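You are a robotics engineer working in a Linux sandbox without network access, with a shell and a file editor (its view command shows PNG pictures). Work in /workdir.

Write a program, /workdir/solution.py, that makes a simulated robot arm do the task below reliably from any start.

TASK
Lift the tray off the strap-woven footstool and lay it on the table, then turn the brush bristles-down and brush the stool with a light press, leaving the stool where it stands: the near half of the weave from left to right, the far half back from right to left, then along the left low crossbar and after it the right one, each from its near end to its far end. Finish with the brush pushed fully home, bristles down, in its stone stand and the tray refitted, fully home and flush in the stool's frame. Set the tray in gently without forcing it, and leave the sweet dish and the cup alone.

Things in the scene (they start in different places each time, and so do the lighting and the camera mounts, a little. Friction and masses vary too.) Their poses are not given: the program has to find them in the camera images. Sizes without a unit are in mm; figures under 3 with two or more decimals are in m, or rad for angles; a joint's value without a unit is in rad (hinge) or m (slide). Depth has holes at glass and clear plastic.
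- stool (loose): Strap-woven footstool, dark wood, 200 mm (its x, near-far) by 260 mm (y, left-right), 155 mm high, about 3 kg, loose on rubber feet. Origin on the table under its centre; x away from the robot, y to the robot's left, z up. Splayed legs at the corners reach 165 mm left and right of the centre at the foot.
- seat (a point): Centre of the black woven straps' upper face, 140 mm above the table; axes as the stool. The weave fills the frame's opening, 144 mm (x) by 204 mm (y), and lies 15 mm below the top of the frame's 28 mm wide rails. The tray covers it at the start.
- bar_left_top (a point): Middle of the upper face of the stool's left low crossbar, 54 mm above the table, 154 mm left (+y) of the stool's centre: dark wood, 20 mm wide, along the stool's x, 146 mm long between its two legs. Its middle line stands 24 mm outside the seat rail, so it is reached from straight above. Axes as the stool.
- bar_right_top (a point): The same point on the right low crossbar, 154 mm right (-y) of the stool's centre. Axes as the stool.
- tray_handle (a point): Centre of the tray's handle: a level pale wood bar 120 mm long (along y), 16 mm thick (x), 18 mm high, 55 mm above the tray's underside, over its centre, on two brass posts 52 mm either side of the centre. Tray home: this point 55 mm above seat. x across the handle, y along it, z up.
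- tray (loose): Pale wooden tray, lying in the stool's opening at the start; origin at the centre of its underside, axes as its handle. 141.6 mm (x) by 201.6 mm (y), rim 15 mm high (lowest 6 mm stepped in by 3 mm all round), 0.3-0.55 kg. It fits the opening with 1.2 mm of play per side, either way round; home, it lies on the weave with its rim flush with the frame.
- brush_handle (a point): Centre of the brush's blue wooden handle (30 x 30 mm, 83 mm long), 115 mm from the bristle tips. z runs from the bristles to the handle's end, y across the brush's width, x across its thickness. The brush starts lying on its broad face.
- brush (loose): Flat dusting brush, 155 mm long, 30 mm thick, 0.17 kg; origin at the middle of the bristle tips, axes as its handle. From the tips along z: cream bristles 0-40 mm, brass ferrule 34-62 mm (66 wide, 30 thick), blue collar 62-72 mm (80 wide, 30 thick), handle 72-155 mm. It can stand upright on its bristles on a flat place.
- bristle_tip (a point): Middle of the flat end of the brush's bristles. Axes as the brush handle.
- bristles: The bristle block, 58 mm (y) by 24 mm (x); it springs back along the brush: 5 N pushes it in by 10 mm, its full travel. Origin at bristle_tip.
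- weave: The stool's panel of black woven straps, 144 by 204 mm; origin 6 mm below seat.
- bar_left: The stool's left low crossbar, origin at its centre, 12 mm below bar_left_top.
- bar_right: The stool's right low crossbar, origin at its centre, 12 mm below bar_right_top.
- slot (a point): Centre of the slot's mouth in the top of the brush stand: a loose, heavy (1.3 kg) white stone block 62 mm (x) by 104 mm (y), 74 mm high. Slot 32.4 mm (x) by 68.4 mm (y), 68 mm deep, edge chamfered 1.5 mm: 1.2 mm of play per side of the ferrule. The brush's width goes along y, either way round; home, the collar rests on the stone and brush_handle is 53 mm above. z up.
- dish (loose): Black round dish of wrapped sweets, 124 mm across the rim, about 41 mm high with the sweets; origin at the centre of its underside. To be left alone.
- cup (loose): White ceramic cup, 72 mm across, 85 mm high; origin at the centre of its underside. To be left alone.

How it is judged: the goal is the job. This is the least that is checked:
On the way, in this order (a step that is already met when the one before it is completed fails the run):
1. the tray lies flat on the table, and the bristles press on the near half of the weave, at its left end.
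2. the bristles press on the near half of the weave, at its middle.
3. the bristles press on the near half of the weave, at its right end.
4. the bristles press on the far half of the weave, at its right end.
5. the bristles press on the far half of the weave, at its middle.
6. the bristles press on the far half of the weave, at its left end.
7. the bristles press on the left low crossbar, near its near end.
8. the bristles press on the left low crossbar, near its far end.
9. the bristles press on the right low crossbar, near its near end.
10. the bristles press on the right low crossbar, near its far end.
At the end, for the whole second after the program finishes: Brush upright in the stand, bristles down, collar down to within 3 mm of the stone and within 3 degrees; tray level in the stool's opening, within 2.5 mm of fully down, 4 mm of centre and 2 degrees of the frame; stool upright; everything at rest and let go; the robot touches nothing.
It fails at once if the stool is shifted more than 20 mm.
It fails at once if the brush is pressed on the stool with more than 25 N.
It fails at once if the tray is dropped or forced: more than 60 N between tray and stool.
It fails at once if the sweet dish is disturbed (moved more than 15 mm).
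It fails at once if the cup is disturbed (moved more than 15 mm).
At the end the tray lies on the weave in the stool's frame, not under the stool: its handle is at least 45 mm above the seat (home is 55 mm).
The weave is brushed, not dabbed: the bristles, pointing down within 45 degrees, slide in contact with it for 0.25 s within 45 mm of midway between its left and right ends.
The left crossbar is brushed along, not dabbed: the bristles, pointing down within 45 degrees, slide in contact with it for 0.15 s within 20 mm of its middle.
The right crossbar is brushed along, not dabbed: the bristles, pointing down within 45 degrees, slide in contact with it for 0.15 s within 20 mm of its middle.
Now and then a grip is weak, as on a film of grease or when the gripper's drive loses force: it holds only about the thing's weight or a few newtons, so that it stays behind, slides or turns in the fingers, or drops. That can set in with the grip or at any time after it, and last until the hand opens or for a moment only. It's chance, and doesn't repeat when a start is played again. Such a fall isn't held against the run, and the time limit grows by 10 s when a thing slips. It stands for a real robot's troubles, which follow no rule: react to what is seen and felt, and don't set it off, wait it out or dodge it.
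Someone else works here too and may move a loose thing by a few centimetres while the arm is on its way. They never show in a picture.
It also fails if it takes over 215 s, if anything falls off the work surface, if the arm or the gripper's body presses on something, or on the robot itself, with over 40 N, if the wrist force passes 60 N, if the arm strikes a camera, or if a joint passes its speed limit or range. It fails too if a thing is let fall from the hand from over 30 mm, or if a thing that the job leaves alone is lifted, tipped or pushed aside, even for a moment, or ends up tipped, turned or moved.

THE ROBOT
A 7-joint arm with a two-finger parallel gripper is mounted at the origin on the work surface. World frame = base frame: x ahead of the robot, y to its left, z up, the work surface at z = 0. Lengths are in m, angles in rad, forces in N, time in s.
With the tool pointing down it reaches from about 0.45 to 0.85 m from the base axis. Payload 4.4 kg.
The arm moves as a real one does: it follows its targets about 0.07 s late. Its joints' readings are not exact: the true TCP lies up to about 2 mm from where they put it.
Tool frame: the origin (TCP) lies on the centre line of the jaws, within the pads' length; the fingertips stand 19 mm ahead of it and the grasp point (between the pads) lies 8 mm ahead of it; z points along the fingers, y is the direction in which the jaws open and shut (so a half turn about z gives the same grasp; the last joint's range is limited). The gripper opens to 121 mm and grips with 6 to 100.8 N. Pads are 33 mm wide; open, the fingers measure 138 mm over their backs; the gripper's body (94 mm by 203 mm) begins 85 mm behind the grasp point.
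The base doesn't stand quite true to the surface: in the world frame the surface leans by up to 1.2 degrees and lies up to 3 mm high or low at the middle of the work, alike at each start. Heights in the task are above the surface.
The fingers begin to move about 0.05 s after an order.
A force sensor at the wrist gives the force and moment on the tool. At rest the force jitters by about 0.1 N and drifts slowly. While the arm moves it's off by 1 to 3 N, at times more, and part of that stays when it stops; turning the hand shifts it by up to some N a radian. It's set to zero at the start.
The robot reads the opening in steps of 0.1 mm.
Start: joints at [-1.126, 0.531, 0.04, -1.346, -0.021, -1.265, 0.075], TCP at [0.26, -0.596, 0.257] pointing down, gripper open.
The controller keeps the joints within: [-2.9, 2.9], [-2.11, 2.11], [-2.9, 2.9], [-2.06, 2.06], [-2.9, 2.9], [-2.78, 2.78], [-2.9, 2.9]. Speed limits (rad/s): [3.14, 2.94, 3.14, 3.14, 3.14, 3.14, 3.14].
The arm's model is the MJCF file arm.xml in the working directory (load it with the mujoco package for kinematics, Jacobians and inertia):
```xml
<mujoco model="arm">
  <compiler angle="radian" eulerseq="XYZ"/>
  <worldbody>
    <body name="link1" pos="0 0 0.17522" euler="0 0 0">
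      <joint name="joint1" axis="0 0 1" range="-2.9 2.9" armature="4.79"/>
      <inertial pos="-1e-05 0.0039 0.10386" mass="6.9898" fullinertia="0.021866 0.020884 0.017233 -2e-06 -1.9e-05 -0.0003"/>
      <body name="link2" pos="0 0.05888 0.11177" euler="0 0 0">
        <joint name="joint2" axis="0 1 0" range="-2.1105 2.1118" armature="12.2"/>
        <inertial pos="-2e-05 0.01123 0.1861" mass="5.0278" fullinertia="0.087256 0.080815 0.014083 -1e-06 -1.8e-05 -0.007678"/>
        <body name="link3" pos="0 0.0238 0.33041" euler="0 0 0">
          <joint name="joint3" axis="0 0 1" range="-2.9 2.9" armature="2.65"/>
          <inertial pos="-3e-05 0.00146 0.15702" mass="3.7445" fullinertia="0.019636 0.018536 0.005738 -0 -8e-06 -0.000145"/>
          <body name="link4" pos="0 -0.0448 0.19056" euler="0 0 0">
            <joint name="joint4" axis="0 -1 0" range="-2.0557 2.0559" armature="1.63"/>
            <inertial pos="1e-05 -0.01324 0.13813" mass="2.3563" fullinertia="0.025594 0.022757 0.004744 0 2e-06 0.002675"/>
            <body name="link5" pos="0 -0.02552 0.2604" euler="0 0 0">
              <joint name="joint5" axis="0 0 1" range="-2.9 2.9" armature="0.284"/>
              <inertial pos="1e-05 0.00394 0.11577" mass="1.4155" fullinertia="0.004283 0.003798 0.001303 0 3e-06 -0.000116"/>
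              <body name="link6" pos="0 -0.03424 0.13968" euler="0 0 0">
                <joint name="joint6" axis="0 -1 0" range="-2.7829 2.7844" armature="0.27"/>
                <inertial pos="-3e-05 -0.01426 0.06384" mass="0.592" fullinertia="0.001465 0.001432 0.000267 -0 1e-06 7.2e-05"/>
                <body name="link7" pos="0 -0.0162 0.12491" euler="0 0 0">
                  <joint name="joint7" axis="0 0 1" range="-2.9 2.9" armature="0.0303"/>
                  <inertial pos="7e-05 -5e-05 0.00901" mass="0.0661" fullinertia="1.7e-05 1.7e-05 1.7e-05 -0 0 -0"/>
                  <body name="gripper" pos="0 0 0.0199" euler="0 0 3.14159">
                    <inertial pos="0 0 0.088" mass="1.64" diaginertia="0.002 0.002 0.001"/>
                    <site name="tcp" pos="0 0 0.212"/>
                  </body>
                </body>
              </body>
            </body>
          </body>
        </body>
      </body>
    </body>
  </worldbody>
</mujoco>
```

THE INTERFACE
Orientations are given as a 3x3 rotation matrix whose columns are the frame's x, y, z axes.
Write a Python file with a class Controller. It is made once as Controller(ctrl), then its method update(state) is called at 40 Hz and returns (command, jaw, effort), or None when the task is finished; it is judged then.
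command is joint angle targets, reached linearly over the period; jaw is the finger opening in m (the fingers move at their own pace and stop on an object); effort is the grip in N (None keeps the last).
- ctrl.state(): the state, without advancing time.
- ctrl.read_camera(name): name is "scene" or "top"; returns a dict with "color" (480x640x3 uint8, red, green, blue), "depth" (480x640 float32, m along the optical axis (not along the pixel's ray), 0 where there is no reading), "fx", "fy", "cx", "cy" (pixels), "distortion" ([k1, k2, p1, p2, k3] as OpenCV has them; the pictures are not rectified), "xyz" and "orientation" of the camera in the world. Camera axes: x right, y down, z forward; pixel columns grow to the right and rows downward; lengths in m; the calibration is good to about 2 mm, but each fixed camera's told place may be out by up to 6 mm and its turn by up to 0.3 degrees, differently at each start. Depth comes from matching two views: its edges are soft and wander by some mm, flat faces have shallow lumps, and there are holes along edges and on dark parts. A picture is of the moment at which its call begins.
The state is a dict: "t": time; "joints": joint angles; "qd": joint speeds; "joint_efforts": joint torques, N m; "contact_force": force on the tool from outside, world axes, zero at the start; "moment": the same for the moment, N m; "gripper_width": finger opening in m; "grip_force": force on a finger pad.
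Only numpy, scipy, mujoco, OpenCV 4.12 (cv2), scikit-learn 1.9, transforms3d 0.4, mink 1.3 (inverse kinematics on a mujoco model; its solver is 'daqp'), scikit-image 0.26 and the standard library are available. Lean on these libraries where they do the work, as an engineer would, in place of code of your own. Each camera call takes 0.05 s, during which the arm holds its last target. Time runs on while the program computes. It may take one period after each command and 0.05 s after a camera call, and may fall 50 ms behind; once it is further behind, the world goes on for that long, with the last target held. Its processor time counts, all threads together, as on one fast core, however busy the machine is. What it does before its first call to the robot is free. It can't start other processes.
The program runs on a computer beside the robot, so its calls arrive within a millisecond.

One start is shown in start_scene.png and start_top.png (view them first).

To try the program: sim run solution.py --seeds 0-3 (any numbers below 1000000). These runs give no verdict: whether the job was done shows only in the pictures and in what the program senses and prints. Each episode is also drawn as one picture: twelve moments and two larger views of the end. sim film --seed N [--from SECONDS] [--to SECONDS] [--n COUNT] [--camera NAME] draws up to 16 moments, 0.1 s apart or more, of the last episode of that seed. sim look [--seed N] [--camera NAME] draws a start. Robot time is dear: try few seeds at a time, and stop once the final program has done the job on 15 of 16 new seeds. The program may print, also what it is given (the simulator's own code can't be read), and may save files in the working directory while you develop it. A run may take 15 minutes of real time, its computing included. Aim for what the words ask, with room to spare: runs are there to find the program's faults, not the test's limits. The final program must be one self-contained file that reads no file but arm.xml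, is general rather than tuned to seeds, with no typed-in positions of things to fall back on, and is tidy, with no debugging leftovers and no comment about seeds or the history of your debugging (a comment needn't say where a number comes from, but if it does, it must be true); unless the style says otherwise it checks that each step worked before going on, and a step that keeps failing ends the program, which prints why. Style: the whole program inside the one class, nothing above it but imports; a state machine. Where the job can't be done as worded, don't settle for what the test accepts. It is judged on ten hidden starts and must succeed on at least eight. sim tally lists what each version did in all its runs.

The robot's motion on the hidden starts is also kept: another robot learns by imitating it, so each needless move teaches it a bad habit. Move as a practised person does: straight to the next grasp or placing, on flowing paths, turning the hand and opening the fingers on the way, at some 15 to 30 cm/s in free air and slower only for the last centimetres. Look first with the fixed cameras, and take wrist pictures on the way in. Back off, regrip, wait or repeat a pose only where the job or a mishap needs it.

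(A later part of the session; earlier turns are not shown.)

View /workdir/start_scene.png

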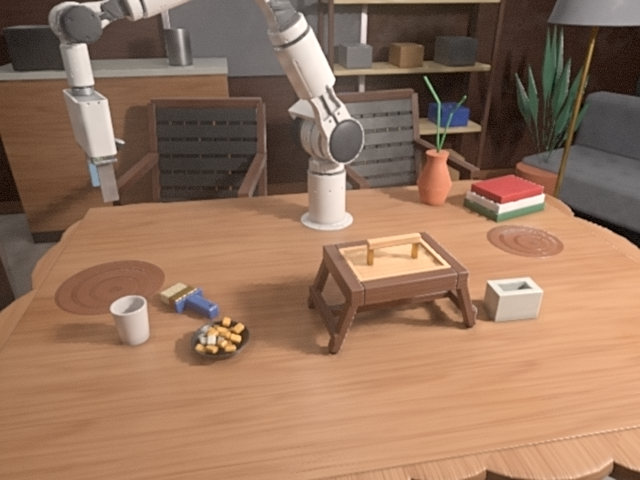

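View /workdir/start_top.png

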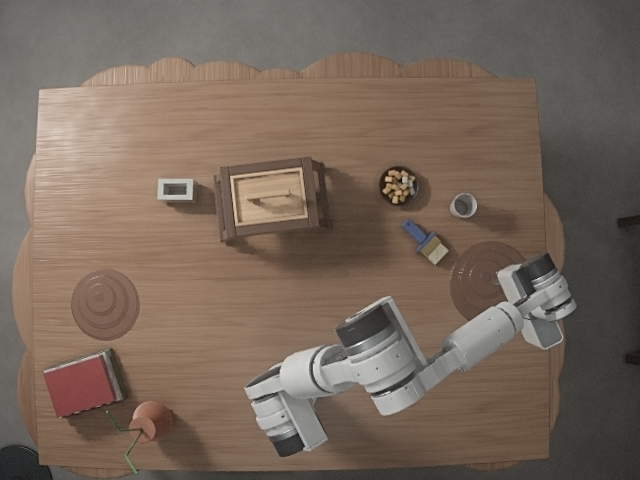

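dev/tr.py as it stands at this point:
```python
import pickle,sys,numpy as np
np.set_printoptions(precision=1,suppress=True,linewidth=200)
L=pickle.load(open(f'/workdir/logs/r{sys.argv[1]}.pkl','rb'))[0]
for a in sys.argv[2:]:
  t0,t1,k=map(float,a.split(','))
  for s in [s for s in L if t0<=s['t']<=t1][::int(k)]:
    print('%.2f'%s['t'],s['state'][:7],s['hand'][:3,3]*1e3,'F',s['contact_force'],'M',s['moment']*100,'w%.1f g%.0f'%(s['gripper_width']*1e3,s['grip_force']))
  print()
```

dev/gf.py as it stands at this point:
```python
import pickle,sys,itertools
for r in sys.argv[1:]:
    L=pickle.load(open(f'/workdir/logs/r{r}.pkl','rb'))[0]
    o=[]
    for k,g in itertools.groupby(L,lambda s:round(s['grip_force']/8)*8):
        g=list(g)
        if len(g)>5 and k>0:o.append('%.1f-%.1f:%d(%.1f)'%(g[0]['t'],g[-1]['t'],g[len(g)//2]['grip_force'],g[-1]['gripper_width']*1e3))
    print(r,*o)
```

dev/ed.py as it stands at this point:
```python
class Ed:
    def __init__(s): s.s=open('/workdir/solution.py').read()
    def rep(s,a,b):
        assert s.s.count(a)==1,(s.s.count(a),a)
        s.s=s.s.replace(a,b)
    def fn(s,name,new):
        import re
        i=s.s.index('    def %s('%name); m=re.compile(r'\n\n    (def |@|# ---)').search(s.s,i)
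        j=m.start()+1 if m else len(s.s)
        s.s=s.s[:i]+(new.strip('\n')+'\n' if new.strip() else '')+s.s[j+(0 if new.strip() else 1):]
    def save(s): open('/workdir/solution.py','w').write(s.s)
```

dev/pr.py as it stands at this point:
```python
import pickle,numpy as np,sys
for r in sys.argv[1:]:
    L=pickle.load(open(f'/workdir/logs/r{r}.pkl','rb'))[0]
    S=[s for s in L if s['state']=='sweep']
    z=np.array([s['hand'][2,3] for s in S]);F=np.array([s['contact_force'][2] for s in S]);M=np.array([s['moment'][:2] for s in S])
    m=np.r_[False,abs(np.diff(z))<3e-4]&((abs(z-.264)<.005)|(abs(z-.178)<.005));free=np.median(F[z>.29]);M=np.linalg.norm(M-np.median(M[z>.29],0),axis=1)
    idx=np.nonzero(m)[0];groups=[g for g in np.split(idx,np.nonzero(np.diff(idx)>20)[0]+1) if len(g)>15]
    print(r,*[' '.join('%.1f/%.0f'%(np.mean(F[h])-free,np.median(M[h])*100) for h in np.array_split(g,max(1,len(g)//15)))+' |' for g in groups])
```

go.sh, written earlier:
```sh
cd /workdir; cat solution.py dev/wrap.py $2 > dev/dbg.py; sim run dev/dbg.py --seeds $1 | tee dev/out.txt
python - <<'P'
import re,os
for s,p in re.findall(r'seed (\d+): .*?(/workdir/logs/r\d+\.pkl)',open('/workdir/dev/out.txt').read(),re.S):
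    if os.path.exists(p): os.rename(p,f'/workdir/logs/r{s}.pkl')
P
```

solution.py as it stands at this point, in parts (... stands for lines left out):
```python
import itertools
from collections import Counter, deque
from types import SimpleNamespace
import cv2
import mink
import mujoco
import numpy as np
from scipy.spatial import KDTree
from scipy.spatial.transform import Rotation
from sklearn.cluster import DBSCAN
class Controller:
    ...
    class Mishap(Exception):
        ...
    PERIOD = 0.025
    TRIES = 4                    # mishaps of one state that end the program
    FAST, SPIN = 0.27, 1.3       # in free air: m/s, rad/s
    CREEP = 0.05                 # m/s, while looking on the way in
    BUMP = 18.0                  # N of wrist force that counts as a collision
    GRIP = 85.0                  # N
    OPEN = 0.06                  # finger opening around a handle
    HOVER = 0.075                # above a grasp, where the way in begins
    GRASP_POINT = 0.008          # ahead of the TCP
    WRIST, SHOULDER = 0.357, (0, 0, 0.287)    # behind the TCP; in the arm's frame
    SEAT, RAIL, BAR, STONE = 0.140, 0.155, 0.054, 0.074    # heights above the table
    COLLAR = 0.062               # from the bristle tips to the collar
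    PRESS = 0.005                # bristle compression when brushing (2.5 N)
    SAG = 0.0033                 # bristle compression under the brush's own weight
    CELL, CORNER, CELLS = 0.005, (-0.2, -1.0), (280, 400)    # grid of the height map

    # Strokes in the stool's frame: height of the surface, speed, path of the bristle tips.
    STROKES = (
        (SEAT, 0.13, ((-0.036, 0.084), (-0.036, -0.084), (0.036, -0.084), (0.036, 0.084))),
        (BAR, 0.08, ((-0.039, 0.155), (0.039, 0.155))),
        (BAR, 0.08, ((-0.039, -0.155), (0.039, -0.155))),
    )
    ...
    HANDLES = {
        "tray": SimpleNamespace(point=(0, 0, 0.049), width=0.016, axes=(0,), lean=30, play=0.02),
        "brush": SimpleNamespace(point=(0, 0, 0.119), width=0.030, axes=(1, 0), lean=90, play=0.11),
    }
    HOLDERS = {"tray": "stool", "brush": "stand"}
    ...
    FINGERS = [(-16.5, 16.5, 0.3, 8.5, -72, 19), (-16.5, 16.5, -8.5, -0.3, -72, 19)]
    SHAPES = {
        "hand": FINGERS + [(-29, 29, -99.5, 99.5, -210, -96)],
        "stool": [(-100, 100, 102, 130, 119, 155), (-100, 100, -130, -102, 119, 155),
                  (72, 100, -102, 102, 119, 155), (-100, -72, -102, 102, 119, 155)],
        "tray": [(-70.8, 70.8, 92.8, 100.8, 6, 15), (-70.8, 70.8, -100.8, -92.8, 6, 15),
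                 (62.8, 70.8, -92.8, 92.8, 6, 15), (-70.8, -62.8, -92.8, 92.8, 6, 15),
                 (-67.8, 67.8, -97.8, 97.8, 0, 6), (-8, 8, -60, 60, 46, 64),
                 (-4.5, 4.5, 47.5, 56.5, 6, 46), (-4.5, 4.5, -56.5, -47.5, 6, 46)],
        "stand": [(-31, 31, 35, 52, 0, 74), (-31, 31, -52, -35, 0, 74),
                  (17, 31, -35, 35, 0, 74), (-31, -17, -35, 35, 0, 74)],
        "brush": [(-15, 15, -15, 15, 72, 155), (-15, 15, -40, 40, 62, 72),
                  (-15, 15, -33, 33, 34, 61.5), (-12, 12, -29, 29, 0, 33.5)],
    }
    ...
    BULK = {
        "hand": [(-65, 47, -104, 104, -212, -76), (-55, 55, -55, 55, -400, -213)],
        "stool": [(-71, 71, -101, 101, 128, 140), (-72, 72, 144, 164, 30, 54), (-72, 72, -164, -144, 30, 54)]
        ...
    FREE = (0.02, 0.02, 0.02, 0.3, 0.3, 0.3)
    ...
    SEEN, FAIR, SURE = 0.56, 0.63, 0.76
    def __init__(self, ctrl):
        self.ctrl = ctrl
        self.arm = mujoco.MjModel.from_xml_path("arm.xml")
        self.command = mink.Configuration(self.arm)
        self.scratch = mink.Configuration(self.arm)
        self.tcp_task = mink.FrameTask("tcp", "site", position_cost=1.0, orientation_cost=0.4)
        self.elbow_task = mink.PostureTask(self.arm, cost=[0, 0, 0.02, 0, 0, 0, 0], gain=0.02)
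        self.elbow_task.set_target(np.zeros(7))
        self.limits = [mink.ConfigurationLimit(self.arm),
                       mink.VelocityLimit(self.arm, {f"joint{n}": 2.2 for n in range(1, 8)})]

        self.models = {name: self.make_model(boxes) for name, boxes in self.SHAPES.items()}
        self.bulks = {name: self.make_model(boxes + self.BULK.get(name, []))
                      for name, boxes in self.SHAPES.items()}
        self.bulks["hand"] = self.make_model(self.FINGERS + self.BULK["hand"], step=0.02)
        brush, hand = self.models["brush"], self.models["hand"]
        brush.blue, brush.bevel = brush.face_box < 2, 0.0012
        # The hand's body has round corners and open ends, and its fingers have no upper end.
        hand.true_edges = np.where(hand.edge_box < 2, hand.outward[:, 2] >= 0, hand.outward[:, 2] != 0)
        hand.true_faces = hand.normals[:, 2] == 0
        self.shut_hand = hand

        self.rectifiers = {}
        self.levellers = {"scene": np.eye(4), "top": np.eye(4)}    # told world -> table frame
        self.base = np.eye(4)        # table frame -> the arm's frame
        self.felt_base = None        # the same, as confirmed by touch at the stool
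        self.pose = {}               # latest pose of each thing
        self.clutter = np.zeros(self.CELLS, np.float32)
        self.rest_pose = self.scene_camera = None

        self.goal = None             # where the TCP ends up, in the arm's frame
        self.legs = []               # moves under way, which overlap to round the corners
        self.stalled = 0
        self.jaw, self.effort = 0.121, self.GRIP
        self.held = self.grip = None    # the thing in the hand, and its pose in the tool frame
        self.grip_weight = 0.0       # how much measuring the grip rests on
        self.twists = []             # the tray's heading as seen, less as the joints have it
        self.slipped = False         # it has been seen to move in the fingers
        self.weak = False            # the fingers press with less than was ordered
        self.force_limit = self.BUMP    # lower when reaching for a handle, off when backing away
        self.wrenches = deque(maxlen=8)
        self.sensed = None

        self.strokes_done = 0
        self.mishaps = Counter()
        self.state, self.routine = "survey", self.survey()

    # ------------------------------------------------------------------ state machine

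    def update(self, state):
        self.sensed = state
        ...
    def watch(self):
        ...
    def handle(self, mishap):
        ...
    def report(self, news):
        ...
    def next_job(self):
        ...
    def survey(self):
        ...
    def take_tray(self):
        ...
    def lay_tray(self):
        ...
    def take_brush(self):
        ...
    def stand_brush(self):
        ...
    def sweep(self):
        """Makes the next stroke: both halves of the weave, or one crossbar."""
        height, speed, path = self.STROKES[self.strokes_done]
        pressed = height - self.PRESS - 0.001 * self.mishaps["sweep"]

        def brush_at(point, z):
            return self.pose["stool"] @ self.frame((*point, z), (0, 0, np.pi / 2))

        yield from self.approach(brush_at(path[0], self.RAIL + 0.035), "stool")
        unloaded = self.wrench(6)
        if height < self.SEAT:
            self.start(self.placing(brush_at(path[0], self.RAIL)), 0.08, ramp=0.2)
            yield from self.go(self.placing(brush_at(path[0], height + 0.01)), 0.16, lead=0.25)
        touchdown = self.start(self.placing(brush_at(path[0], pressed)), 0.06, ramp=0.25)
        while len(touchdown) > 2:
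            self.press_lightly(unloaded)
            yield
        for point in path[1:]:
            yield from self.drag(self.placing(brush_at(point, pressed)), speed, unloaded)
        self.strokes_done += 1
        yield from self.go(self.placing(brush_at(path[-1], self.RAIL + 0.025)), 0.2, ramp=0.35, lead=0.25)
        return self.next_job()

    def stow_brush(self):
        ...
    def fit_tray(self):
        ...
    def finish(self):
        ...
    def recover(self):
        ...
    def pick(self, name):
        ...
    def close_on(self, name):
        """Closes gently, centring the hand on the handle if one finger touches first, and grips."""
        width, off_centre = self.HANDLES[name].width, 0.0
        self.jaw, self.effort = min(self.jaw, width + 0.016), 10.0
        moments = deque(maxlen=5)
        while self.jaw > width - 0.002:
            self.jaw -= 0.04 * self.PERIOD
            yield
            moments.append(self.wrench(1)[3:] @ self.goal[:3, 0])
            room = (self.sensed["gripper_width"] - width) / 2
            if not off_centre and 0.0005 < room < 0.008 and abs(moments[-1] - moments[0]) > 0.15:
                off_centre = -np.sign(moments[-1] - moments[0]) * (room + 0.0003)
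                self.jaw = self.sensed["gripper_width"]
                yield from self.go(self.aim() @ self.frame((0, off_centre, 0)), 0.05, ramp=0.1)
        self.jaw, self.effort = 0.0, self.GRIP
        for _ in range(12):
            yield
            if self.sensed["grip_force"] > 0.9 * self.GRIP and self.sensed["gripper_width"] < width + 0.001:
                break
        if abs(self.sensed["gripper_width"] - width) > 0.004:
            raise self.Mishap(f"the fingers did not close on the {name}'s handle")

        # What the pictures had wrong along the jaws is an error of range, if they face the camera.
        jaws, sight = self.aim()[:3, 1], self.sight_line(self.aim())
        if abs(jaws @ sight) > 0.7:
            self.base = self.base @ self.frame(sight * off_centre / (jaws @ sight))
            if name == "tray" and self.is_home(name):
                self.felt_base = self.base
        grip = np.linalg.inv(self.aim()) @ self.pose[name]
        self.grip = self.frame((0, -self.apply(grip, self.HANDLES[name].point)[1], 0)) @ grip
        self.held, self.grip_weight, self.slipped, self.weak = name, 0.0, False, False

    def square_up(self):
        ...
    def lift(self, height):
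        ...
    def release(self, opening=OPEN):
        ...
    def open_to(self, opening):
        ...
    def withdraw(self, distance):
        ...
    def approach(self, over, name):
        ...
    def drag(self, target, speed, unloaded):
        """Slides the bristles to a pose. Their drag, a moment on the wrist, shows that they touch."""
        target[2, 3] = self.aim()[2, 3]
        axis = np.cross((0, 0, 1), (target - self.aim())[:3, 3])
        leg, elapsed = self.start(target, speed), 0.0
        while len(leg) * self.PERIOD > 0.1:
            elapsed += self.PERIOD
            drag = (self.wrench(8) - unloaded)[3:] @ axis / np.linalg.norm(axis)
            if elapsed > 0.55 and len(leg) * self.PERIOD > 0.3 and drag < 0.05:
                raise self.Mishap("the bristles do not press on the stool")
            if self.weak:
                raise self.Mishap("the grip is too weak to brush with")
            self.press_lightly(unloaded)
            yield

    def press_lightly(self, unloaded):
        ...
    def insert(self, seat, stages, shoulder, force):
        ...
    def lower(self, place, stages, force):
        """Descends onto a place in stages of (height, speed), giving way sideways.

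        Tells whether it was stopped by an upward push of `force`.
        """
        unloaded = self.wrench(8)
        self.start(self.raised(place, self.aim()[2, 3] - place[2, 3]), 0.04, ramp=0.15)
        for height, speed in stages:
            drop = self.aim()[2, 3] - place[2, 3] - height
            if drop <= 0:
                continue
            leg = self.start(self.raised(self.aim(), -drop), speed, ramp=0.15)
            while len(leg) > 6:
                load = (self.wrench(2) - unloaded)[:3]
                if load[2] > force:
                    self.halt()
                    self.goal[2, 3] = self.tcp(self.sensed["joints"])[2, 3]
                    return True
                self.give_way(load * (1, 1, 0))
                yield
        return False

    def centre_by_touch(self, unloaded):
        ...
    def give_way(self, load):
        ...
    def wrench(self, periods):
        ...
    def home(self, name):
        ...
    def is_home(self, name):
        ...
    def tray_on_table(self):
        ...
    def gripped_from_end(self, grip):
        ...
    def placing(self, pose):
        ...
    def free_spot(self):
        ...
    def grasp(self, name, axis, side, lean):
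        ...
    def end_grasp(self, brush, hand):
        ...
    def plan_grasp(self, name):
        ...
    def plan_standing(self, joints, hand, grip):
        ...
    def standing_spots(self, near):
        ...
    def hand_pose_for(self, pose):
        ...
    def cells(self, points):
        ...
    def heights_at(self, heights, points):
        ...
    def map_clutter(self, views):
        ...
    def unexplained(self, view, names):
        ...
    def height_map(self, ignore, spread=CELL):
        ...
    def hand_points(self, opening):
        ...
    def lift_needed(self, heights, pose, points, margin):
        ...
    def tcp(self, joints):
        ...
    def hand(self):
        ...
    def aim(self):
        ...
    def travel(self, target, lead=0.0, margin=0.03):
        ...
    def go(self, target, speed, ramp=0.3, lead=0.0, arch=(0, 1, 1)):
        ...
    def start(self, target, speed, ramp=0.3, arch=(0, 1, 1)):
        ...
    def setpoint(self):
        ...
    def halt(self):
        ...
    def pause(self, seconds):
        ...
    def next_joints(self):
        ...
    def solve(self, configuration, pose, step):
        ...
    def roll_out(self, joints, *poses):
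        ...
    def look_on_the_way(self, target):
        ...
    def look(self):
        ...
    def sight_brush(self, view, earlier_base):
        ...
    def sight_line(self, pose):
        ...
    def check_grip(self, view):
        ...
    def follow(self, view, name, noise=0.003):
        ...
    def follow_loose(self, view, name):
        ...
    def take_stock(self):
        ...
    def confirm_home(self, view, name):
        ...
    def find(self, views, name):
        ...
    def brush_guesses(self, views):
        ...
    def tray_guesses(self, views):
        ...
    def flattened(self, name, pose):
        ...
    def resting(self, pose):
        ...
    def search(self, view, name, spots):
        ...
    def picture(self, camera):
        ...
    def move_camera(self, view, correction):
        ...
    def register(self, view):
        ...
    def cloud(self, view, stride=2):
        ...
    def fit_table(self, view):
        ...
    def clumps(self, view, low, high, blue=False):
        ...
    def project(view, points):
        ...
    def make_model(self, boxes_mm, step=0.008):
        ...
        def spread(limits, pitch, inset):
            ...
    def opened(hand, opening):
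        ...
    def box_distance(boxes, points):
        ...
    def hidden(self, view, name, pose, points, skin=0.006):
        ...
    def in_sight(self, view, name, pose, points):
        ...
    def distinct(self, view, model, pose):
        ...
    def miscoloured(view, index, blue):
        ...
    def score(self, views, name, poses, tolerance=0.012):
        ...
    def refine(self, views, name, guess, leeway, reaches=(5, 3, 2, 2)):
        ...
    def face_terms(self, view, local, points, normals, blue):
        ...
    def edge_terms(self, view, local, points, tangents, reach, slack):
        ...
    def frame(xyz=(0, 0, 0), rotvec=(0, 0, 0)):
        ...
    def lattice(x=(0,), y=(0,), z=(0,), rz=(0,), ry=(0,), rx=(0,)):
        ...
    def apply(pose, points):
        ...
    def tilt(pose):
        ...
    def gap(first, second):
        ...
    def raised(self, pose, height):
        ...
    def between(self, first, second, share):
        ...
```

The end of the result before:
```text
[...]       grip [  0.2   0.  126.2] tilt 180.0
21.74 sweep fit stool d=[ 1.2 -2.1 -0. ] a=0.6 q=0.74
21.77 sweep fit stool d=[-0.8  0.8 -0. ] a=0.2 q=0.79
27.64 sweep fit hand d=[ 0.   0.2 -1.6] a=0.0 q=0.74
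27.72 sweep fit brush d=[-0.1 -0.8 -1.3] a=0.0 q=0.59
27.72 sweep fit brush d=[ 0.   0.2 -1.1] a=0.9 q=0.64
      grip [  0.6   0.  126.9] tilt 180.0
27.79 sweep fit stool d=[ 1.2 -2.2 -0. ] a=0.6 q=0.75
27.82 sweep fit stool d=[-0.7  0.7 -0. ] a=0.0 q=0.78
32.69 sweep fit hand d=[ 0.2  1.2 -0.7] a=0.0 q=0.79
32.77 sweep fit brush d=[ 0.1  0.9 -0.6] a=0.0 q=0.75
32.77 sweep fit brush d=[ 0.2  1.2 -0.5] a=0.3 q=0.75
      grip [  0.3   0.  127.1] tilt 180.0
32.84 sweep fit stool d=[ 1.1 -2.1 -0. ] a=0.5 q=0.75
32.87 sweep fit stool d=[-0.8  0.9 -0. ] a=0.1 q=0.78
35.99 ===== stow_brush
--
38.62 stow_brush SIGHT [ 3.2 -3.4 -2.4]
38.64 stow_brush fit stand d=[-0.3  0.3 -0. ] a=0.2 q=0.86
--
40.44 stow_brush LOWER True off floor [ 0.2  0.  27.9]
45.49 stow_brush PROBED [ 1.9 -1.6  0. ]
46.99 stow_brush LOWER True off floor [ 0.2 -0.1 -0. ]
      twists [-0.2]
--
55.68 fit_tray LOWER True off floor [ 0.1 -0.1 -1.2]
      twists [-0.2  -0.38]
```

```bash
cd /workdir/dev && python tr.py 329 13.4,18,4; python gf.py 329 300 304; python - <<'E'
import pickle,numpy as np
for r in (300,304,329,207,102,103,12,13,14,15):
    L,_,N=pickle.load(open(f'/workdir/logs/r{r}.pkl','rb'))
    T=[float(n.split()[0]) for n in N if 'sweep fit stool' in n];T=[a for a,b in zip(T,T[1:]+[999]) if b-a>1]
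    free=np.median([s['contact_force'][2] for s in L if s['state']=='sweep' and s['hand'][2,3]>.29])
    print(r,round(free,1),[round(float(np.mean([s['contact_force'][2] for s in L if s['t']<=t+.01][-8:])-free),1) for t in T])
E
```

```text
13.42 take_br [ 435.3 -377.9   28.3] F [ 1.3  0.5 -0.1] M [ 60.2 -63.9  -1.9] w41.7 g0
13.52 take_br [ 435.3 -377.9   28.5] F [ 1.   0.3 -0.2] M [ 60.7 -63.9  -1.6] w36.7 g0
13.62 take_br [ 435.3 -377.9   28.6] F [ 1.4  0.5 -0.3] M [ 61.3 -63.3  -1.7] w32.4 g0
13.72 take_br [ 435.4 -378.    28.7] F [ 1.3  0.4 -0.1] M [ 64.2 -63.7   0.2] w29.8 g85
13.82 take_br [ 435.4 -378.    28.7] F [ 1.2  0.3 -2. ] M [ 77.3 -78.3  -4.2] w29.8 g85
13.92 take_br [ 435.3 -377.8   30.5] F [ 1.1  1.4 -2.4] M [ 78.5 -80.8  -2.1] w29.8 g68
14.02 take_br [ 435.5 -378.1   33.3] F [ 1.3  0.4 -1.4] M [ 71.7 -79.2  -0.4] w29.8 g67
14.12 take_br [ 435.4 -378.    32.7] F [ 1.   0.6 -0.6] M [ 61.1 -62.1   0.4] w29.8 g67
14.22 take_br [ 435.7 -378.    30.7] F [ 0.9  0.1 -0.2] M [ 68.  -60.2  -5.1] w29.8 g67
14.32 take_br [ 435.8 -378.1   29.2] F [2.1 1.6 5. ] M [ 57.7 -29.9  -7.2] w29.8 g67
14.42 take_br [ 435.8 -378.3   29.1] F [1.  0.3 0.4] M [ 58.6 -63.4  -1.1] w33.3 g0
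14.52 take_br [ 435.8 -378.2   28.9] F [0.8 0.4 0.2] M [ 60.1 -62.4  -1.7] w45.1 g0
14.62 take_br [ 435.6 -378.2   28.9] F [ 0.9  0.5 -0.2] M [ 60.6 -63.8  -2. ] w42.3 g0
14.72 take_br [ 435.5 -378.1   28.8] F [ 0.8  0.2 -0.1] M [ 60.  -63.9  -0.4] w38.5 g0
14.82 take_br [ 435.6 -378.    28.8] F [1.2 0.2 0.1] M [ 60.3 -63.6  -2.2] w34.4 g0
14.92 take_br [ 435.6 -378.    28.8] F [ 1.4 -0.  -0.1] M [ 60.1 -66.6   1. ] w30.5 g0
15.02 take_br [ 435.6 -378.    28.8] F [ 1.2 -0.1  0.4] M [ 56.  -59.6   2.8] w29.8 g85
15.12 take_br [ 435.6 -377.9   28.9] F [ 1.4 -0.9 -1.7] M [ 64.4 -79.5   7.1] w29.8 g64
15.22 take_br [ 435.2 -377.7   30.7] F [1.1 0.6 0.1] M [ 63.6 -61.5   2. ] w30.0 g7
15.32 take_br [ 435.2 -377.7   30.7] F [1.6 0.3 0.7] M [ 54.7 -66.1   5.8] w30.0 g6
15.42 take_br [ 435.3 -377.7   29.7] F [0.4 1.2 0.5] M [ 68.  -50.4  -5.5] w30.0 g6
15.52 take_br [ 435.3 -377.7   28.9] F [ 0.9  1.2 -0. ] M [ 71.  -50.3  -9. ] w30.0 g6
15.62 take_br [ 435.5 -377.8   28.8] F [ 1.2  0.4 -0.2] M [ 59.9 -64.3  -1.1] w40.2 g0
15.72 take_br [ 435.6 -377.8   28.8] F [1.1 0.3 0.1] M [ 61.2 -63.4  -1.4] w44.0 g0
15.82 take_br [ 435.6 -377.8   28.8] F [ 1.2  0.4 -0.1] M [ 60.5 -64.5  -1.7] w40.3 g0
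15.92 take_br [ 435.6 -377.9   28.8] F [ 1.   0.4 -0.1] M [ 61.  -64.7  -1.1] w36.4 g0
16.02 take_br [ 435.6 -377.9   28.8] F [ 1.2  0.4 -0.2] M [ 60.5 -64.2  -1.9] w32.4 g0
16.12 take_br [ 435.6 -377.9   28.8] F [1.3 0.5 0. ] M [ 60.1 -60.4   0.9] w29.8 g85
16.22 take_br [ 435.6 -377.9   28.8] F [1.5 0.6 0.6] M [ 62.  -58.1  -0.7] w29.8 g85
16.32 take_br [ 435.4 -377.8   29.9] F [ 1.7  0.4 -1.3] M [ 65.4 -70.7   1.1] w29.9 g12
16.42 take_br [ 435.3 -377.9   30.9] F [ 1.3  0.5 -0.7] M [ 64.8 -63.8  -1.1] w30.0 g7
16.52 take_br [ 435.3 -377.9   30.4] F [ 2.  -0.7  0.6] M [ 52.5 -59.5   6.7] w30.0 g7
16.62 take_br [ 435.4 -377.7   29.2] F [1.6 0.4 0.2] M [ 63.7 -57.3  -0.7] w30.0 g7
16.72 take_br [ 435.5 -377.8   28.8] F [ 1.3  0.5 -0.3] M [ 60.7 -65.3  -0.9] w33.6 g0
16.82 take_br [ 435.6 -377.8   28.8] F [ 1.4  0.4 -0.3] M [ 60.3 -64.4  -1.8] w45.1 g0
16.92 take_br [ 435.6 -377.8   28.8] F [ 1.3  0.4 -0.2] M [ 61.  -64.2  -1.5] w42.3 g0
17.02 take_br [ 435.6 -377.9   28.8] F [ 1.3  0.3 -0.2] M [ 60.8 -64.5  -2.5] w38.5 g0
17.12 take_br [ 435.6 -377.9   28.8] F [ 1.3  0.5 -0.4] M [ 60.7 -65.4  -1.8] w34.4 g0
17.22 take_br [ 435.6 -377.9   28.8] F [ 1.3  0.4 -0.2] M [ 66.1 -60.7  -4.1] w30.5 g0
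17.32 take_br [ 435.6 -377.9   28.8] F [1.5 0.4 0.6] M [ 59.4 -57.2  -2.1] w29.8 g85
17.42 take_br [ 435.7 -377.9   28.9] F [ 0.8  0.3 -2.7] M [ 81.9 -89.5  -1.3] w29.8 g85
17.52 take_br [ 434.8 -377.6   33. ] F [ 0.2  1.1 -2.8] M [ 86.6 -87.6  -3.7] w29.8 g85
17.62 stand_b [ 434.8 -378.    43.1] F [ 1.1  1.5 -0.9] M [ 79.4 -82.3  -2.7] w29.8 g85
17.72 stand_b [ 436.1 -378.1   52.3] F [ 2.7  1.5 -0.1] M [ 72.8 -80.6  -1.4] w29.8 g85
17.82 stand_b [ 437.  -376.9   56.7] F [ 1.7  1.3 -2.1] M [ 81.7 -87.6  -0.8] w29.8 g85
17.92 stand_b [ 436.7 -375.8   61.8] F [ 0.1  0.4 -4. ] M [ 81.2 -83.8  -2.9] w29.8 g85

329 5.2-8.6:84(15.7) 13.7-13.8:84(29.8) 13.9-14.4:66(29.8) 15.0-15.1:84(29.8) 15.2-15.5:6(30.0) 16.1-16.2:84(29.8) 16.3-16.7:7(30.0) 17.3-20.2:84(29.8) 22.1-44.5:84(29.8) 48.9-53.3:85(15.7)
300 5.5-8.9:84(15.7) 14.1-16.9:84(29.6) 18.6-20.6:84(29.8) 20.7-20.9:15(29.9) 20.9-47.0:85(29.8) 51.3-55.7:84(15.7)
304 5.6-8.9:84(15.7) 14.1-17.1:84(29.6) 18.8-18.9:84(29.8) 19.0-19.4:27(29.9) 20.0-42.6:84(29.8) 46.6-50.9:85(15.7)
300 -1.4 [0.6, 0.4, -0.0]
304 -1.4 [0.3, -0.1, -0.1]
329 -1.2 [-0.2, 0.2, 0.2]
207 -1.7 [0.2, 0.3, 0.3]
102 -1.5 [-0.1, 0.1, -0.3]
103 -1.6 [0.1, -0.3, -0.0]
12 -1.0 [-0.0, -0.2, -0.2]
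13 -1.4 [-0.2, 0.1, 0.2]
14 -1.4 [-0.1, 0.0, -0.1]
15 -0.9 [-0.4, -0.3, -0.0]
```

```bash
cd /workdir/dev && python - <<'E'
from ed import Ed
e=Ed()
e.rep("    PRESS = 0.005                # bristle compression when brushing (2.5 N)\n","    SPRING = 500.0               # N/m, of the bristles\n    PRESS = 0.0055               # bristle compression when brushing\n")
e.rep("""        pressed = height - self.PRESS - 0.001 * self.mishaps["sweep"]
""","""        pressed = height - self.PRESS + self.trim
""")
e.rep("""            self.press_lightly(unloaded)
            yield
        for point""","""            self.hold_press(unloaded, sink=0.0)
            yield
        for point""")
e.rep("""            self.press_lightly(unloaded)
""","""            self.hold_press(unloaded, sink=0.0005)
""")
e.fn("press_lightly",'''
    def hold_press(self, unloaded, sink):
        """Raises the hand a little, or lowers it by up to `sink`, to keep the bristles half pushed in."""
        excess = (self.wrench(2) - unloaded)[2] / self.SPRING - self.PRESS
        step = np.clip(0.09 * excess, -sink, 0.0005)
        if abs(self.trim + step) < 0.007:
            self.trim += step
            self.goal[2, 3] += step
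''')
e.rep("unloaded = self.wrench(6)","unloaded = self.wrench(8)")
e.rep("""        self.strokes_done = 0
""","""        self.strokes_done = 0
        self.trim = 0.0              # height added to the strokes to get the right press
""")
e.rep("""self.slipped, self.weak = name, 0.0, False, False
""","""self.slipped, self.weak = name, 0.0, False, False
        self.trim = 0.0
""")
e.save()
E
bash go.sh 300,329,310,302; python pr.py 300 329 310 302;  python tr.py 310 22,24,2 | cut -c1-90
```

```text
seed 300: ran (53.18 s, 0.4 s of it while the program computed)
  peaks (forces smoothed over 0.04 s; joint_speed as a share of its limit): {'wrist_N': 11.73, 'joint_speed': 0.51}; upsets: ['brush was moved 15 mm at 1.4 s']
  printed:
    /workdir/logs/r9918291.pkl
    51.8 s, finish: the job is done
seed 329: ran (52.77 s, 0.39 s of it while the program computed)
  peaks (forces smoothed over 0.04 s; joint_speed as a share of its limit): {'wrist_N': 11.68, 'joint_speed': 0.51}
  printed:
    /workdir/logs/r2914870.pkl
    51.4 s, finish: the job is done
seed 310: ran (52.43 s, 0.33 s of it while the program computed)
  peaks (forces smoothed over 0.04 s; joint_speed as a share of its limit): {'wrist_N': 11.11, 'joint_speed': 0.49}
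  printed:
    /workdir/logs/r14118851.pkl
    51.1 s, finish: the job is done
seed 302: ran (52.53 s, 0.4 s of it while the program computed)
  peaks (forces smoothed over 0.04 s; joint_speed as a share of its limit): {'wrist_N': 11.06, 'joint_speed': 0.61}; upsets: ['brush was moved 35 mm at 1.2 s']
  printed:
    /workdir/logs/r6416263.pkl
    51.2 s, finish: the job is done
seed 300 drawn, picture: /workdir/pics/film_93_300.png
seed 302 drawn, picture: /workdir/pics/film_93_302.png
seed 310 drawn, picture: /workdir/pics/film_93_310.png
seed 329 drawn, picture: /workdir/pics/film_93_329.png
4 run
300 2.9/16 2.4/21 2.7/22 2.7/30 | 2.5/24 3.1/25 | 3.0/23 2.5/19 2.9/17 | 3.1/22 3.4/21 3.1/14 |
329 2.8/26 2.7/22 3.0/23 2.8/18 3.3/23 2.9/14 2.4/27 2.6/22 | 2.9/24 2.8/21 | 2.9/29 3.1/21 2.8/16 |
310 2.4/25 2.3/17 2.7/22 2.3/16 2.5/20 2.8/13 2.3/15 2.4/16 2.0/17 | 3.3/21 2.2/18 2.9/15 | 3.0/27 2.7/16 2.3/14 |
302 2.8/30 3.4/25 3.1/26 3.3/22 3.1/24 3.6/20 2.5/18 2.6/26 3.2/22 | 3.0/22 2.8/17 2.2/14 | 2.9/23 2.9/23 3.3/18 |
22.00 sweep [497.4 116.7 314.1] F [ 0.6 -1.1 -1.7] M [ 1.3 -6.6 -0.2] w29.8 g85
22.10 sweep [496.1 115.5 308.4] F [-1.1 -0.7 -2. ] M [-0.1  2.9 -2.3] w29.8 g85
22.15 sweep [496.2 115.2 307. ] F [-0.9 -0.3 -1.3] M [-1.9 -0.  -2.7] w29.8 g85
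22.20 sweep [496.5 115.1 305. ] F [-0.4 -0.5 -1.7] M [-0.2 -3.4 -2.3] w29.8 g85
22.25 sweep [496.5 115.  302.6] F [-0.8 -0.1 -1.8] M [ 0.9 -2.7 -2.7] w29.8 g85
22.30 sweep [496.5 114.9 299.9] F [-0.4 -0.2 -1.9] M [ 0.9 -0.1 -0.6] w29.8 g85
22.35 sweep [496.5 114.9 296.7] F [-0.8 -0.2 -1.5] M [-0.3 -0.5 -2.7] w29.8 g85
22.40 sweep [496.7 114.8 292.9] F [-0.6 -1.  -2.5] M [ 0.7 -1.5 -2.3] w29.8 g85
22.45 sweep [496.8 114.8 288.4] F [-1.2 -1.9 -1.7] M [ 0.1 -3.5 -3.5] w29.8 g85
22.50 sweep [496.7 114.7 283.6] F [-1.6  0.1 -1.6] M [-0.9 -2.9 -2.8] w29.8 g85
22.55 sweep [496.7 114.6 279.4] F [-0.7 -0.1 -2.3] M [ 0.4 -0.7 -2. ] w29.8 g85
22.60 sweep [496.7 114.6 275.9] F [-1.1  0.2 -2.3] M [-0.9 -1.4 -1.1] w29.8 g85
22.65 sweep [496.9 114.6 273. ] F [ 0.1 -0.5 -1.9] M [-1.8 -2.1 -0.5] w29.8 g85
22.70 sweep [497.2 114.7 270.4] F [ 0.  -0.7 -1.9] M [-0.9 -1.8 -0.9] w29.8 g85
22.75 sweep [497.4 114.8 267.8] F [ 0.2 -0.7 -2.1] M [-0.6 -2.7 -2.2] w29.8 g85
22.80 sweep [497.4 115.  265.5] F [ 0.3 -0.9 -1.9] M [-5.3 -0.7 -1.4] w29.8 g85
22.85 sweep [497.4 115.  263.7] F [-0.4 -1.1 -1.6] M [-10.4  -3.5  -1.6] w29.8 g85
22.90 sweep [497.4 115.1 262.8] F [-0.5 -1.  -0.2] M [-12.9   2.6  -2.6] w29.8 g85
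22.95 sweep [497.5 115.1 262.5] F [-1.3 -0.6  0.3] M [-2.7 11.6 -2.1] w29.8 g85
23.00 sweep [497.6 115.1 262.1] F [-0.8  0.5  1. ] M [ 5.1 10.  -1.9] w29.8 g85
23.05 sweep [497.7 114.4 261.7] F [-0.1  2.5  0.9] M [35.6 -0.1 -1.1] w29.8 g85
23.10 sweep [498.1 111.7 261.3] F [-0.7  2.9  1.4] M [36.7 -5.6 -0.3] w29.8 g85
23.15 sweep [498.5 107.  261. ] F [0.6 2.8 0.8] M [32.9 -7.5 -2. ] w29.8 g85
23.20 sweep [499.  100.9 260.9] F [-0.   2.7  2.2] M [27.1 -6.5 -1.5] w29.8 g85
23.25 sweep [499.5  94.1 260.9] F [-0.7  1.1  1.9] M [22.7 -7.1 -0.4] w29.8 g85
23.30 sweep [500.2  87.1 261.2] F [-1.1 -0.4  0.8] M [19.7 -5.4  0.1] w29.8 g85
23.35 sweep [501.   80.2 261.6] F [0.2 0.2 1.8] M [16.4 -8.3  0.1] w29.8 g85
23.40 sweep [501.5  73.4 261.7] F [-0.  -1.9  1.9] M [16.3 -7.2 -1.6] w29.8 g85
23.45 sweep [502.2  66.9 261.9] F [-0.5 -1.   1.9] M [17.9 -5.5 -0.9] w29.8 g85
23.50 sweep [502.9  60.6 262.1] F [-0.4  1.   1.1] M [16.2 -5.5  0.1] w29.8 g85
23.55 sweep [503.6  54.3 262.4] F [0.  0.6 0.8] M [18.1 -6.  -1.1] w29.8 g85
23.60 sweep [504.2  48.  262.4] F [-0.7 -0.5 -0.2] M [16.7 -6.9 -1.7] w29.8 g85
23.65 sweep [504.7  41.7 262.3] F [-0.4  1.2 -0.6] M [18.6 -8.1 -2.2] w29.8 g85
23.70 sweep [505.   35.3 262. ] F [-1.   0.5  0.7] M [19.6 -5.5 -1. ] w29.8 g85
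23.75 sweep [505.4  29.1 261.7] F [-2.5 -0.5 -0. ] M [19.5 -6.3 -2.2] w29.8 g85
23.80 sweep [506.1  22.8 261.4] F [-0.6 -1.   0.7] M [19.  -7.  -0.4] w29.8 g85
23.85 sweep [506.8  16.5 261.1] F [ 0.  -0.5  2.4] M [21.4 -8.3 -1.2] w29.8 g85
23.90 sweep [507.2  10.2 260.7] F [ 0.4 -0.4  2.5] M [ 22.3 -12.7  -2.8] w29.8 g85
23.95 sweep [507.6   4.  260.4] F [0.1 0.6 1.8] M [23.6 -3.9 -0.1] w29.8 g85
24.00 sweep [508.4  -2.3 260.5] F [0.8 0.4 2. ] M [21.9 -6.7 -1.5] w29.8 g85
```

```bash
cd /workdir; awk 'length>120{print FNR": "length}' solution.py; md5sum solution.py; sim run solution.py --seeds 400-403 | grep -v drawn; sim run solution.py --seeds 404-407 | grep -v drawn
```

```text
b77ee304554023a4a444f480280f4c9d  solution.py
seed 400: ran (52.82 s, 0.34 s of it while the program computed)
  peaks (forces smoothed over 0.04 s; joint_speed as a share of its limit): {'wrist_N': 12.43, 'joint_speed': 0.52}
  printed:
    51.5 s, finish: the job is done
seed 401: ran (52.27 s, 0.39 s of it while the program computed)
  peaks (forces smoothed over 0.04 s; joint_speed as a share of its limit): {'wrist_N': 11.81, 'joint_speed': 0.51}; upsets: ['brush was moved 19 mm at 11.8 s']
  printed:
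    51.0 s, finish: the job is done
seed 402: ran (52.8 s, 0.38 s of it while the program computed)
  peaks (forces smoothed over 0.04 s; joint_speed as a share of its limit): {'wrist_N': 9.71, 'joint_speed': 0.54}; upsets: ['brush was moved 20 mm at 1.0 s']
  printed:
    51.5 s, finish: the job is done
seed 403: ran (53.07 s, 0.59 s of it while the program computed)
  peaks (forces smoothed over 0.04 s; joint_speed as a share of its limit): {'wrist_N': 11.8, 'joint_speed': 0.53}; upsets: ['brush was moved 28 mm at 1.1 s']
  printed:
    51.8 s, finish: the job is done
4 run
seed 404: ran (51.87 s, 0.37 s of it while the program computed)
  peaks (forces smoothed over 0.04 s; joint_speed as a share of its limit): {'wrist_N': 11.88, 'joint_speed': 0.53}; upsets: ['brush was moved 27 mm at 11.6 s']
  printed:
    50.6 s, finish: the job is done
seed 405: ran (62.73 s, 0.35 s of it while the program computed)
  peaks (forces smoothed over 0.04 s; joint_speed as a share of its limit): {'wrist_N': 10.07, 'joint_speed': 0.58}
  printed:
    5.7 s, take_tray: the grip on the tray has gone weak
    41.0 s, stow_brush: the brush has met the rim; feeling for the opening
    55.2 s, fit_tray: the tray has met the rim; feeling for the opening
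    61.4 s, finish: the job is done
seed 406: ran (51.66 s, 0.36 s of it while the program computed)
  peaks (forces smoothed over 0.04 s; joint_speed as a share of its limit): {'wrist_N': 9.15, 'joint_speed': 0.49}
  printed:
    50.4 s, finish: the job is done
seed 407: ran (51.88 s, 0.36 s of it while the program computed)
  peaks (forces smoothed over 0.04 s; joint_speed as a share of its limit): {'wrist_N': 10.73, 'joint_speed': 0.59}
  printed:
    50.6 s, finish: the job is done
4 run
```

```bash
cd /workdir; sim run solution.py --seeds 408-411 | grep -v drawn; sim run solution.py --seeds 412-415 | grep -v drawn; sim tally | tail -4; python - <<'E'
import cv2,numpy as np,glob
T=[]
for s in range(400,416):
    p=max(glob.glob(f'pics/film_*_{s}.png'));im=cv2.imread(p)[675:,600:][150:370,80:560].copy();cv2.putText(im,str(s),(5,210),0,.7,(255,255,255),2);T.append(im)
cv2.imwrite('dev/a.png',np.vstack([np.hstack(T[i:i+4]) for i in range(0,16,4)]))
E
```

View /workdir/dev/a.png

```text
seed 408: ran (52.27 s, 0.39 s of it while the program computed)
  peaks (forces smoothed over 0.04 s; joint_speed as a share of its limit): {'wrist_N': 12.36, 'joint_speed': 0.45}; upsets: ['brush was moved 26 mm at 1.1 s']
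  printed:
    51.0 s, finish: the job is done
seed 409: ran (57.2 s, 0.38 s of it while the program computed)
  peaks (forces smoothed over 0.04 s; joint_speed as a share of its limit): {'wrist_N': 12.19, 'joint_speed': 0.53}
  printed:
    40.2 s, stow_brush: the brush has met the rim; feeling for the opening
    55.9 s, finish: the job is done
seed 410: ran (52.33 s, 0.33 s of it while the program computed)
  peaks (forces smoothed over 0.04 s; joint_speed as a share of its limit): {'wrist_N': 11.83, 'joint_speed': 0.51}
  printed:
    21.9 s, sweep: the grip on the brush has gone weak
    51.0 s, finish: the job is done
seed 411: ran (59.33 s, 0.35 s of it while the program computed)
  peaks (forces smoothed over 0.04 s; joint_speed as a share of its limit): {'wrist_N': 12.5, 'joint_speed': 0.53}; upsets: ['brush was moved 29 mm at 12.0 s']
  printed:
    19.5 s, stand_brush: the grip on the brush has gone weak
    41.4 s, stow_brush: the brush has met the rim; feeling for the opening
    58.0 s, finish: the job is done
4 run
seed 412: ran (52.77 s, 0.34 s of it while the program computed)
  peaks (forces smoothed over 0.04 s; joint_speed as a share of its limit): {'wrist_N': 12.6, 'joint_speed': 0.5}
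  printed:
    51.5 s, finish: the job is done
seed 413: ran (52.25 s, 0.38 s of it while the program computed)
  peaks (forces smoothed over 0.04 s; joint_speed as a share of its limit): {'wrist_N': 13.33, 'joint_speed': 0.5}; upsets: ['brush was moved 29 mm at 11.5 s']
  printed:
    51.0 s, finish: the job is done
seed 414: ran (52.59 s, 0.42 s of it while the program computed)
  peaks (forces smoothed over 0.04 s; joint_speed as a share of its limit): {'wrist_N': 12.35, 'joint_speed': 0.5}
  printed:
    51.3 s, finish: the job is done
seed 415: ran (60.47 s, 0.47 s of it while the program computed)
  peaks (forces smoothed over 0.04 s; joint_speed as a share of its limit): {'wrist_N': 10.38, 'joint_speed': 0.53}
  printed:
    14.3 s, take_brush: the grip on the brush has gone weak
    20.5 s, stand_brush: the grip on the brush has gone weak
    24.0 s, sweep: the grip on the brush has gone weak
    24.8 s, sweep: the brush has moved in the fingers
    24.9 s, sweep: the brush needs a fresh grip
    59.2 s, finish: the job is done
4 run
version 18, dev/cap.py: 26 runs, on seeds 302,304,310-333; peak wrist force 0 N, highest fall 0 mm, largest shift of a thing to be left alone 0 mm
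version 19, dev/dbg.py: 3 runs, on seeds 300,304,329; peak wrist force 12 N, highest fall 0 mm, largest shift of a thing to be left alone 0 mm
version 20, dev/dbg.py: 4 runs, on seeds 300,302,310,329; peak wrist force 12 N, highest fall 0 mm, largest shift of a thing to be left alone 0 mm
version 21, solution.py as it stands: 16 runs, on seeds 400-415; peak wrist force 13 N, highest fall 2 mm, largest shift of a thing to be left alone 0 mm
```

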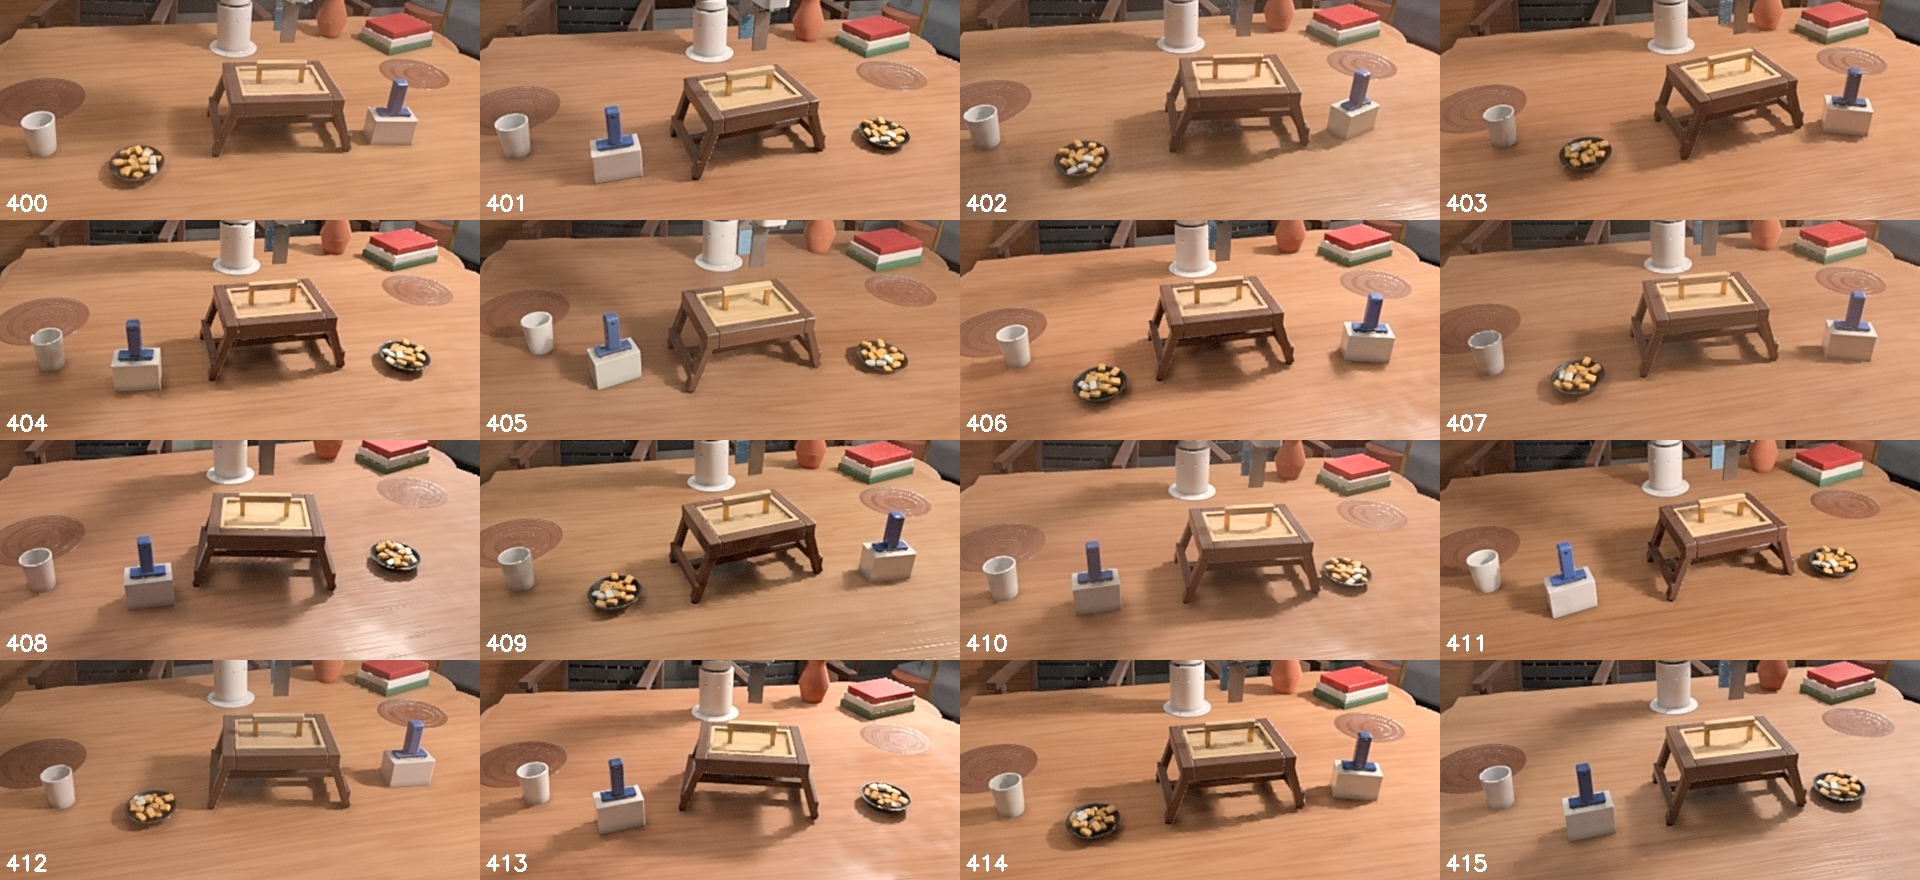

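```bash
cd /workdir; sim film --seed 415 --from 29.5 --to 44 --n 16; md5sum solution.py; grep -n -i "seed\|debug\|print\|open(" solution.py; grep -n "#" solution.py | grep -v -- "-----" | sed -n 28,60p
```

```text
picture: /workdir/pics/part_6_415.png
b77ee304554023a4a444f480280f4c9d  solution.py
182:        print(f"{self.sensed['t']:.1f} s, {self.state}: {news}")
111:        self.felt_base = None        # the same, as confirmed by touch at the stool
112:        self.pose = {}               # latest pose of each thing
116:        self.goal = None             # where the TCP ends up, in the arm's frame
117:        self.legs = []               # moves under way, which overlap to round the corners
120:        self.held = self.grip = None    # the thing in the hand, and its pose in the tool frame
121:        self.grip_weight = 0.0       # how much measuring the grip rests on
122:        self.twists = []             # the tray's heading as seen, less as the joints have it
123:        self.slipped = False         # it has been seen to move in the fingers
124:        self.weak = False            # the fingers press with less than was ordered
125:        self.force_limit = self.BUMP    # lower when reaching for a handle, off when backing away
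130:        self.trim = 0.0              # height added to the strokes to get the right press
349:        except self.Mishap:    # the arm may be hiding something
401:        # What the pictures had wrong along the jaws is an error of range, if they face the camera.
506:            if not landed or short < min(shoulder / 2, 0.008):    # a later look confirms it
514:        self.slipped = True    # it may sit askew in the fingers
559:        # A thing that is askew meets the walls with its corners, which twists the wrist.
877:        if self.felt_base is None:    # so far the frames are tied only by the cameras' told places
883:        if quality > self.SEEN and self.tilt(expected) > 2.4:    # seen from below it fits badly
949:        scores[0] += 0.06    # it has most likely stayed put
960:        if moving == ["stool", "tray"]:    # the pale tray shows the opening's heading best
1150:        share = np.bincount(face_box)[face_box] ** -0.5    # small parts tell the most
1268:        length = np.linalg.norm(across, axis=1) / np.linalg.norm(seen, axis=1)    # foreshortening
1282:        if reach <= 3:    # once close, an edge in the picture belongs to the nearest edge of the model
```

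View /workdir/pics/part_6_415.png

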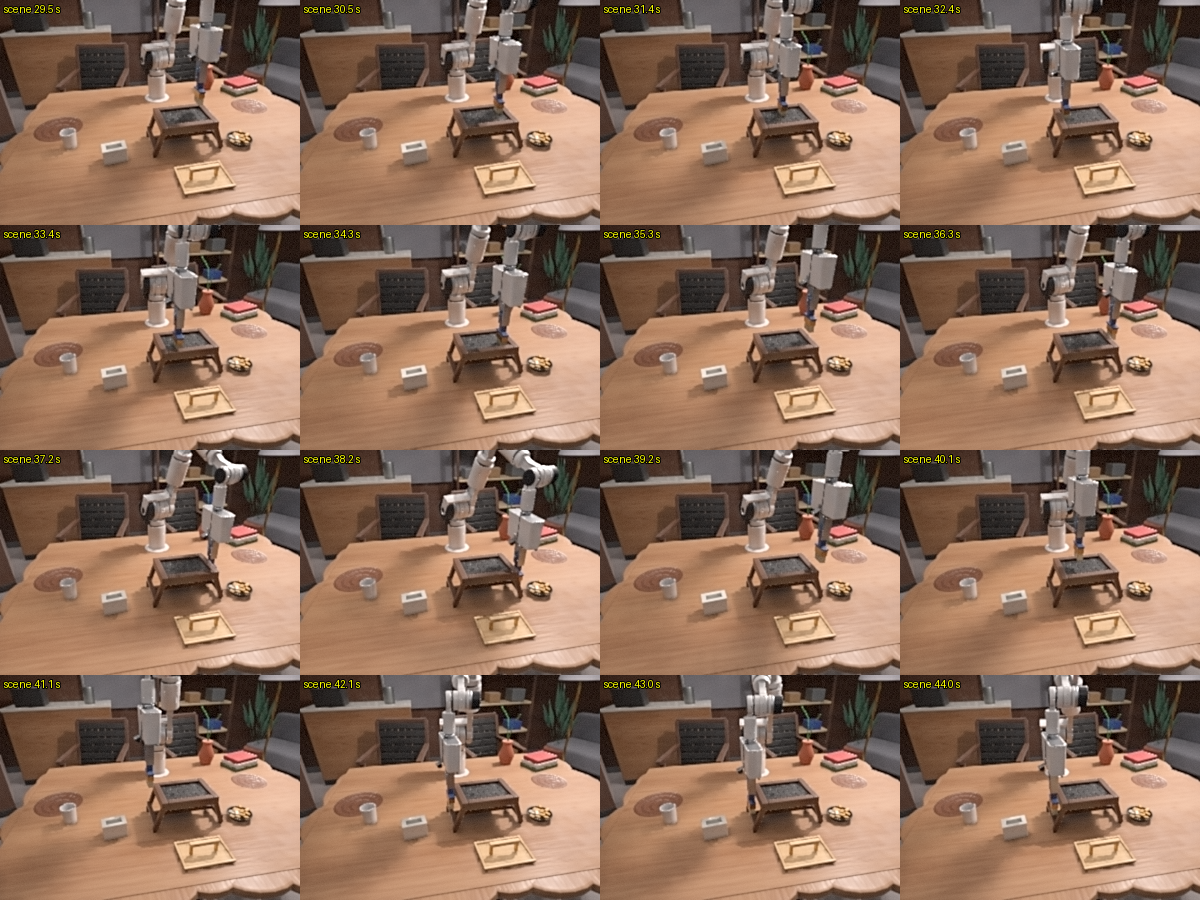

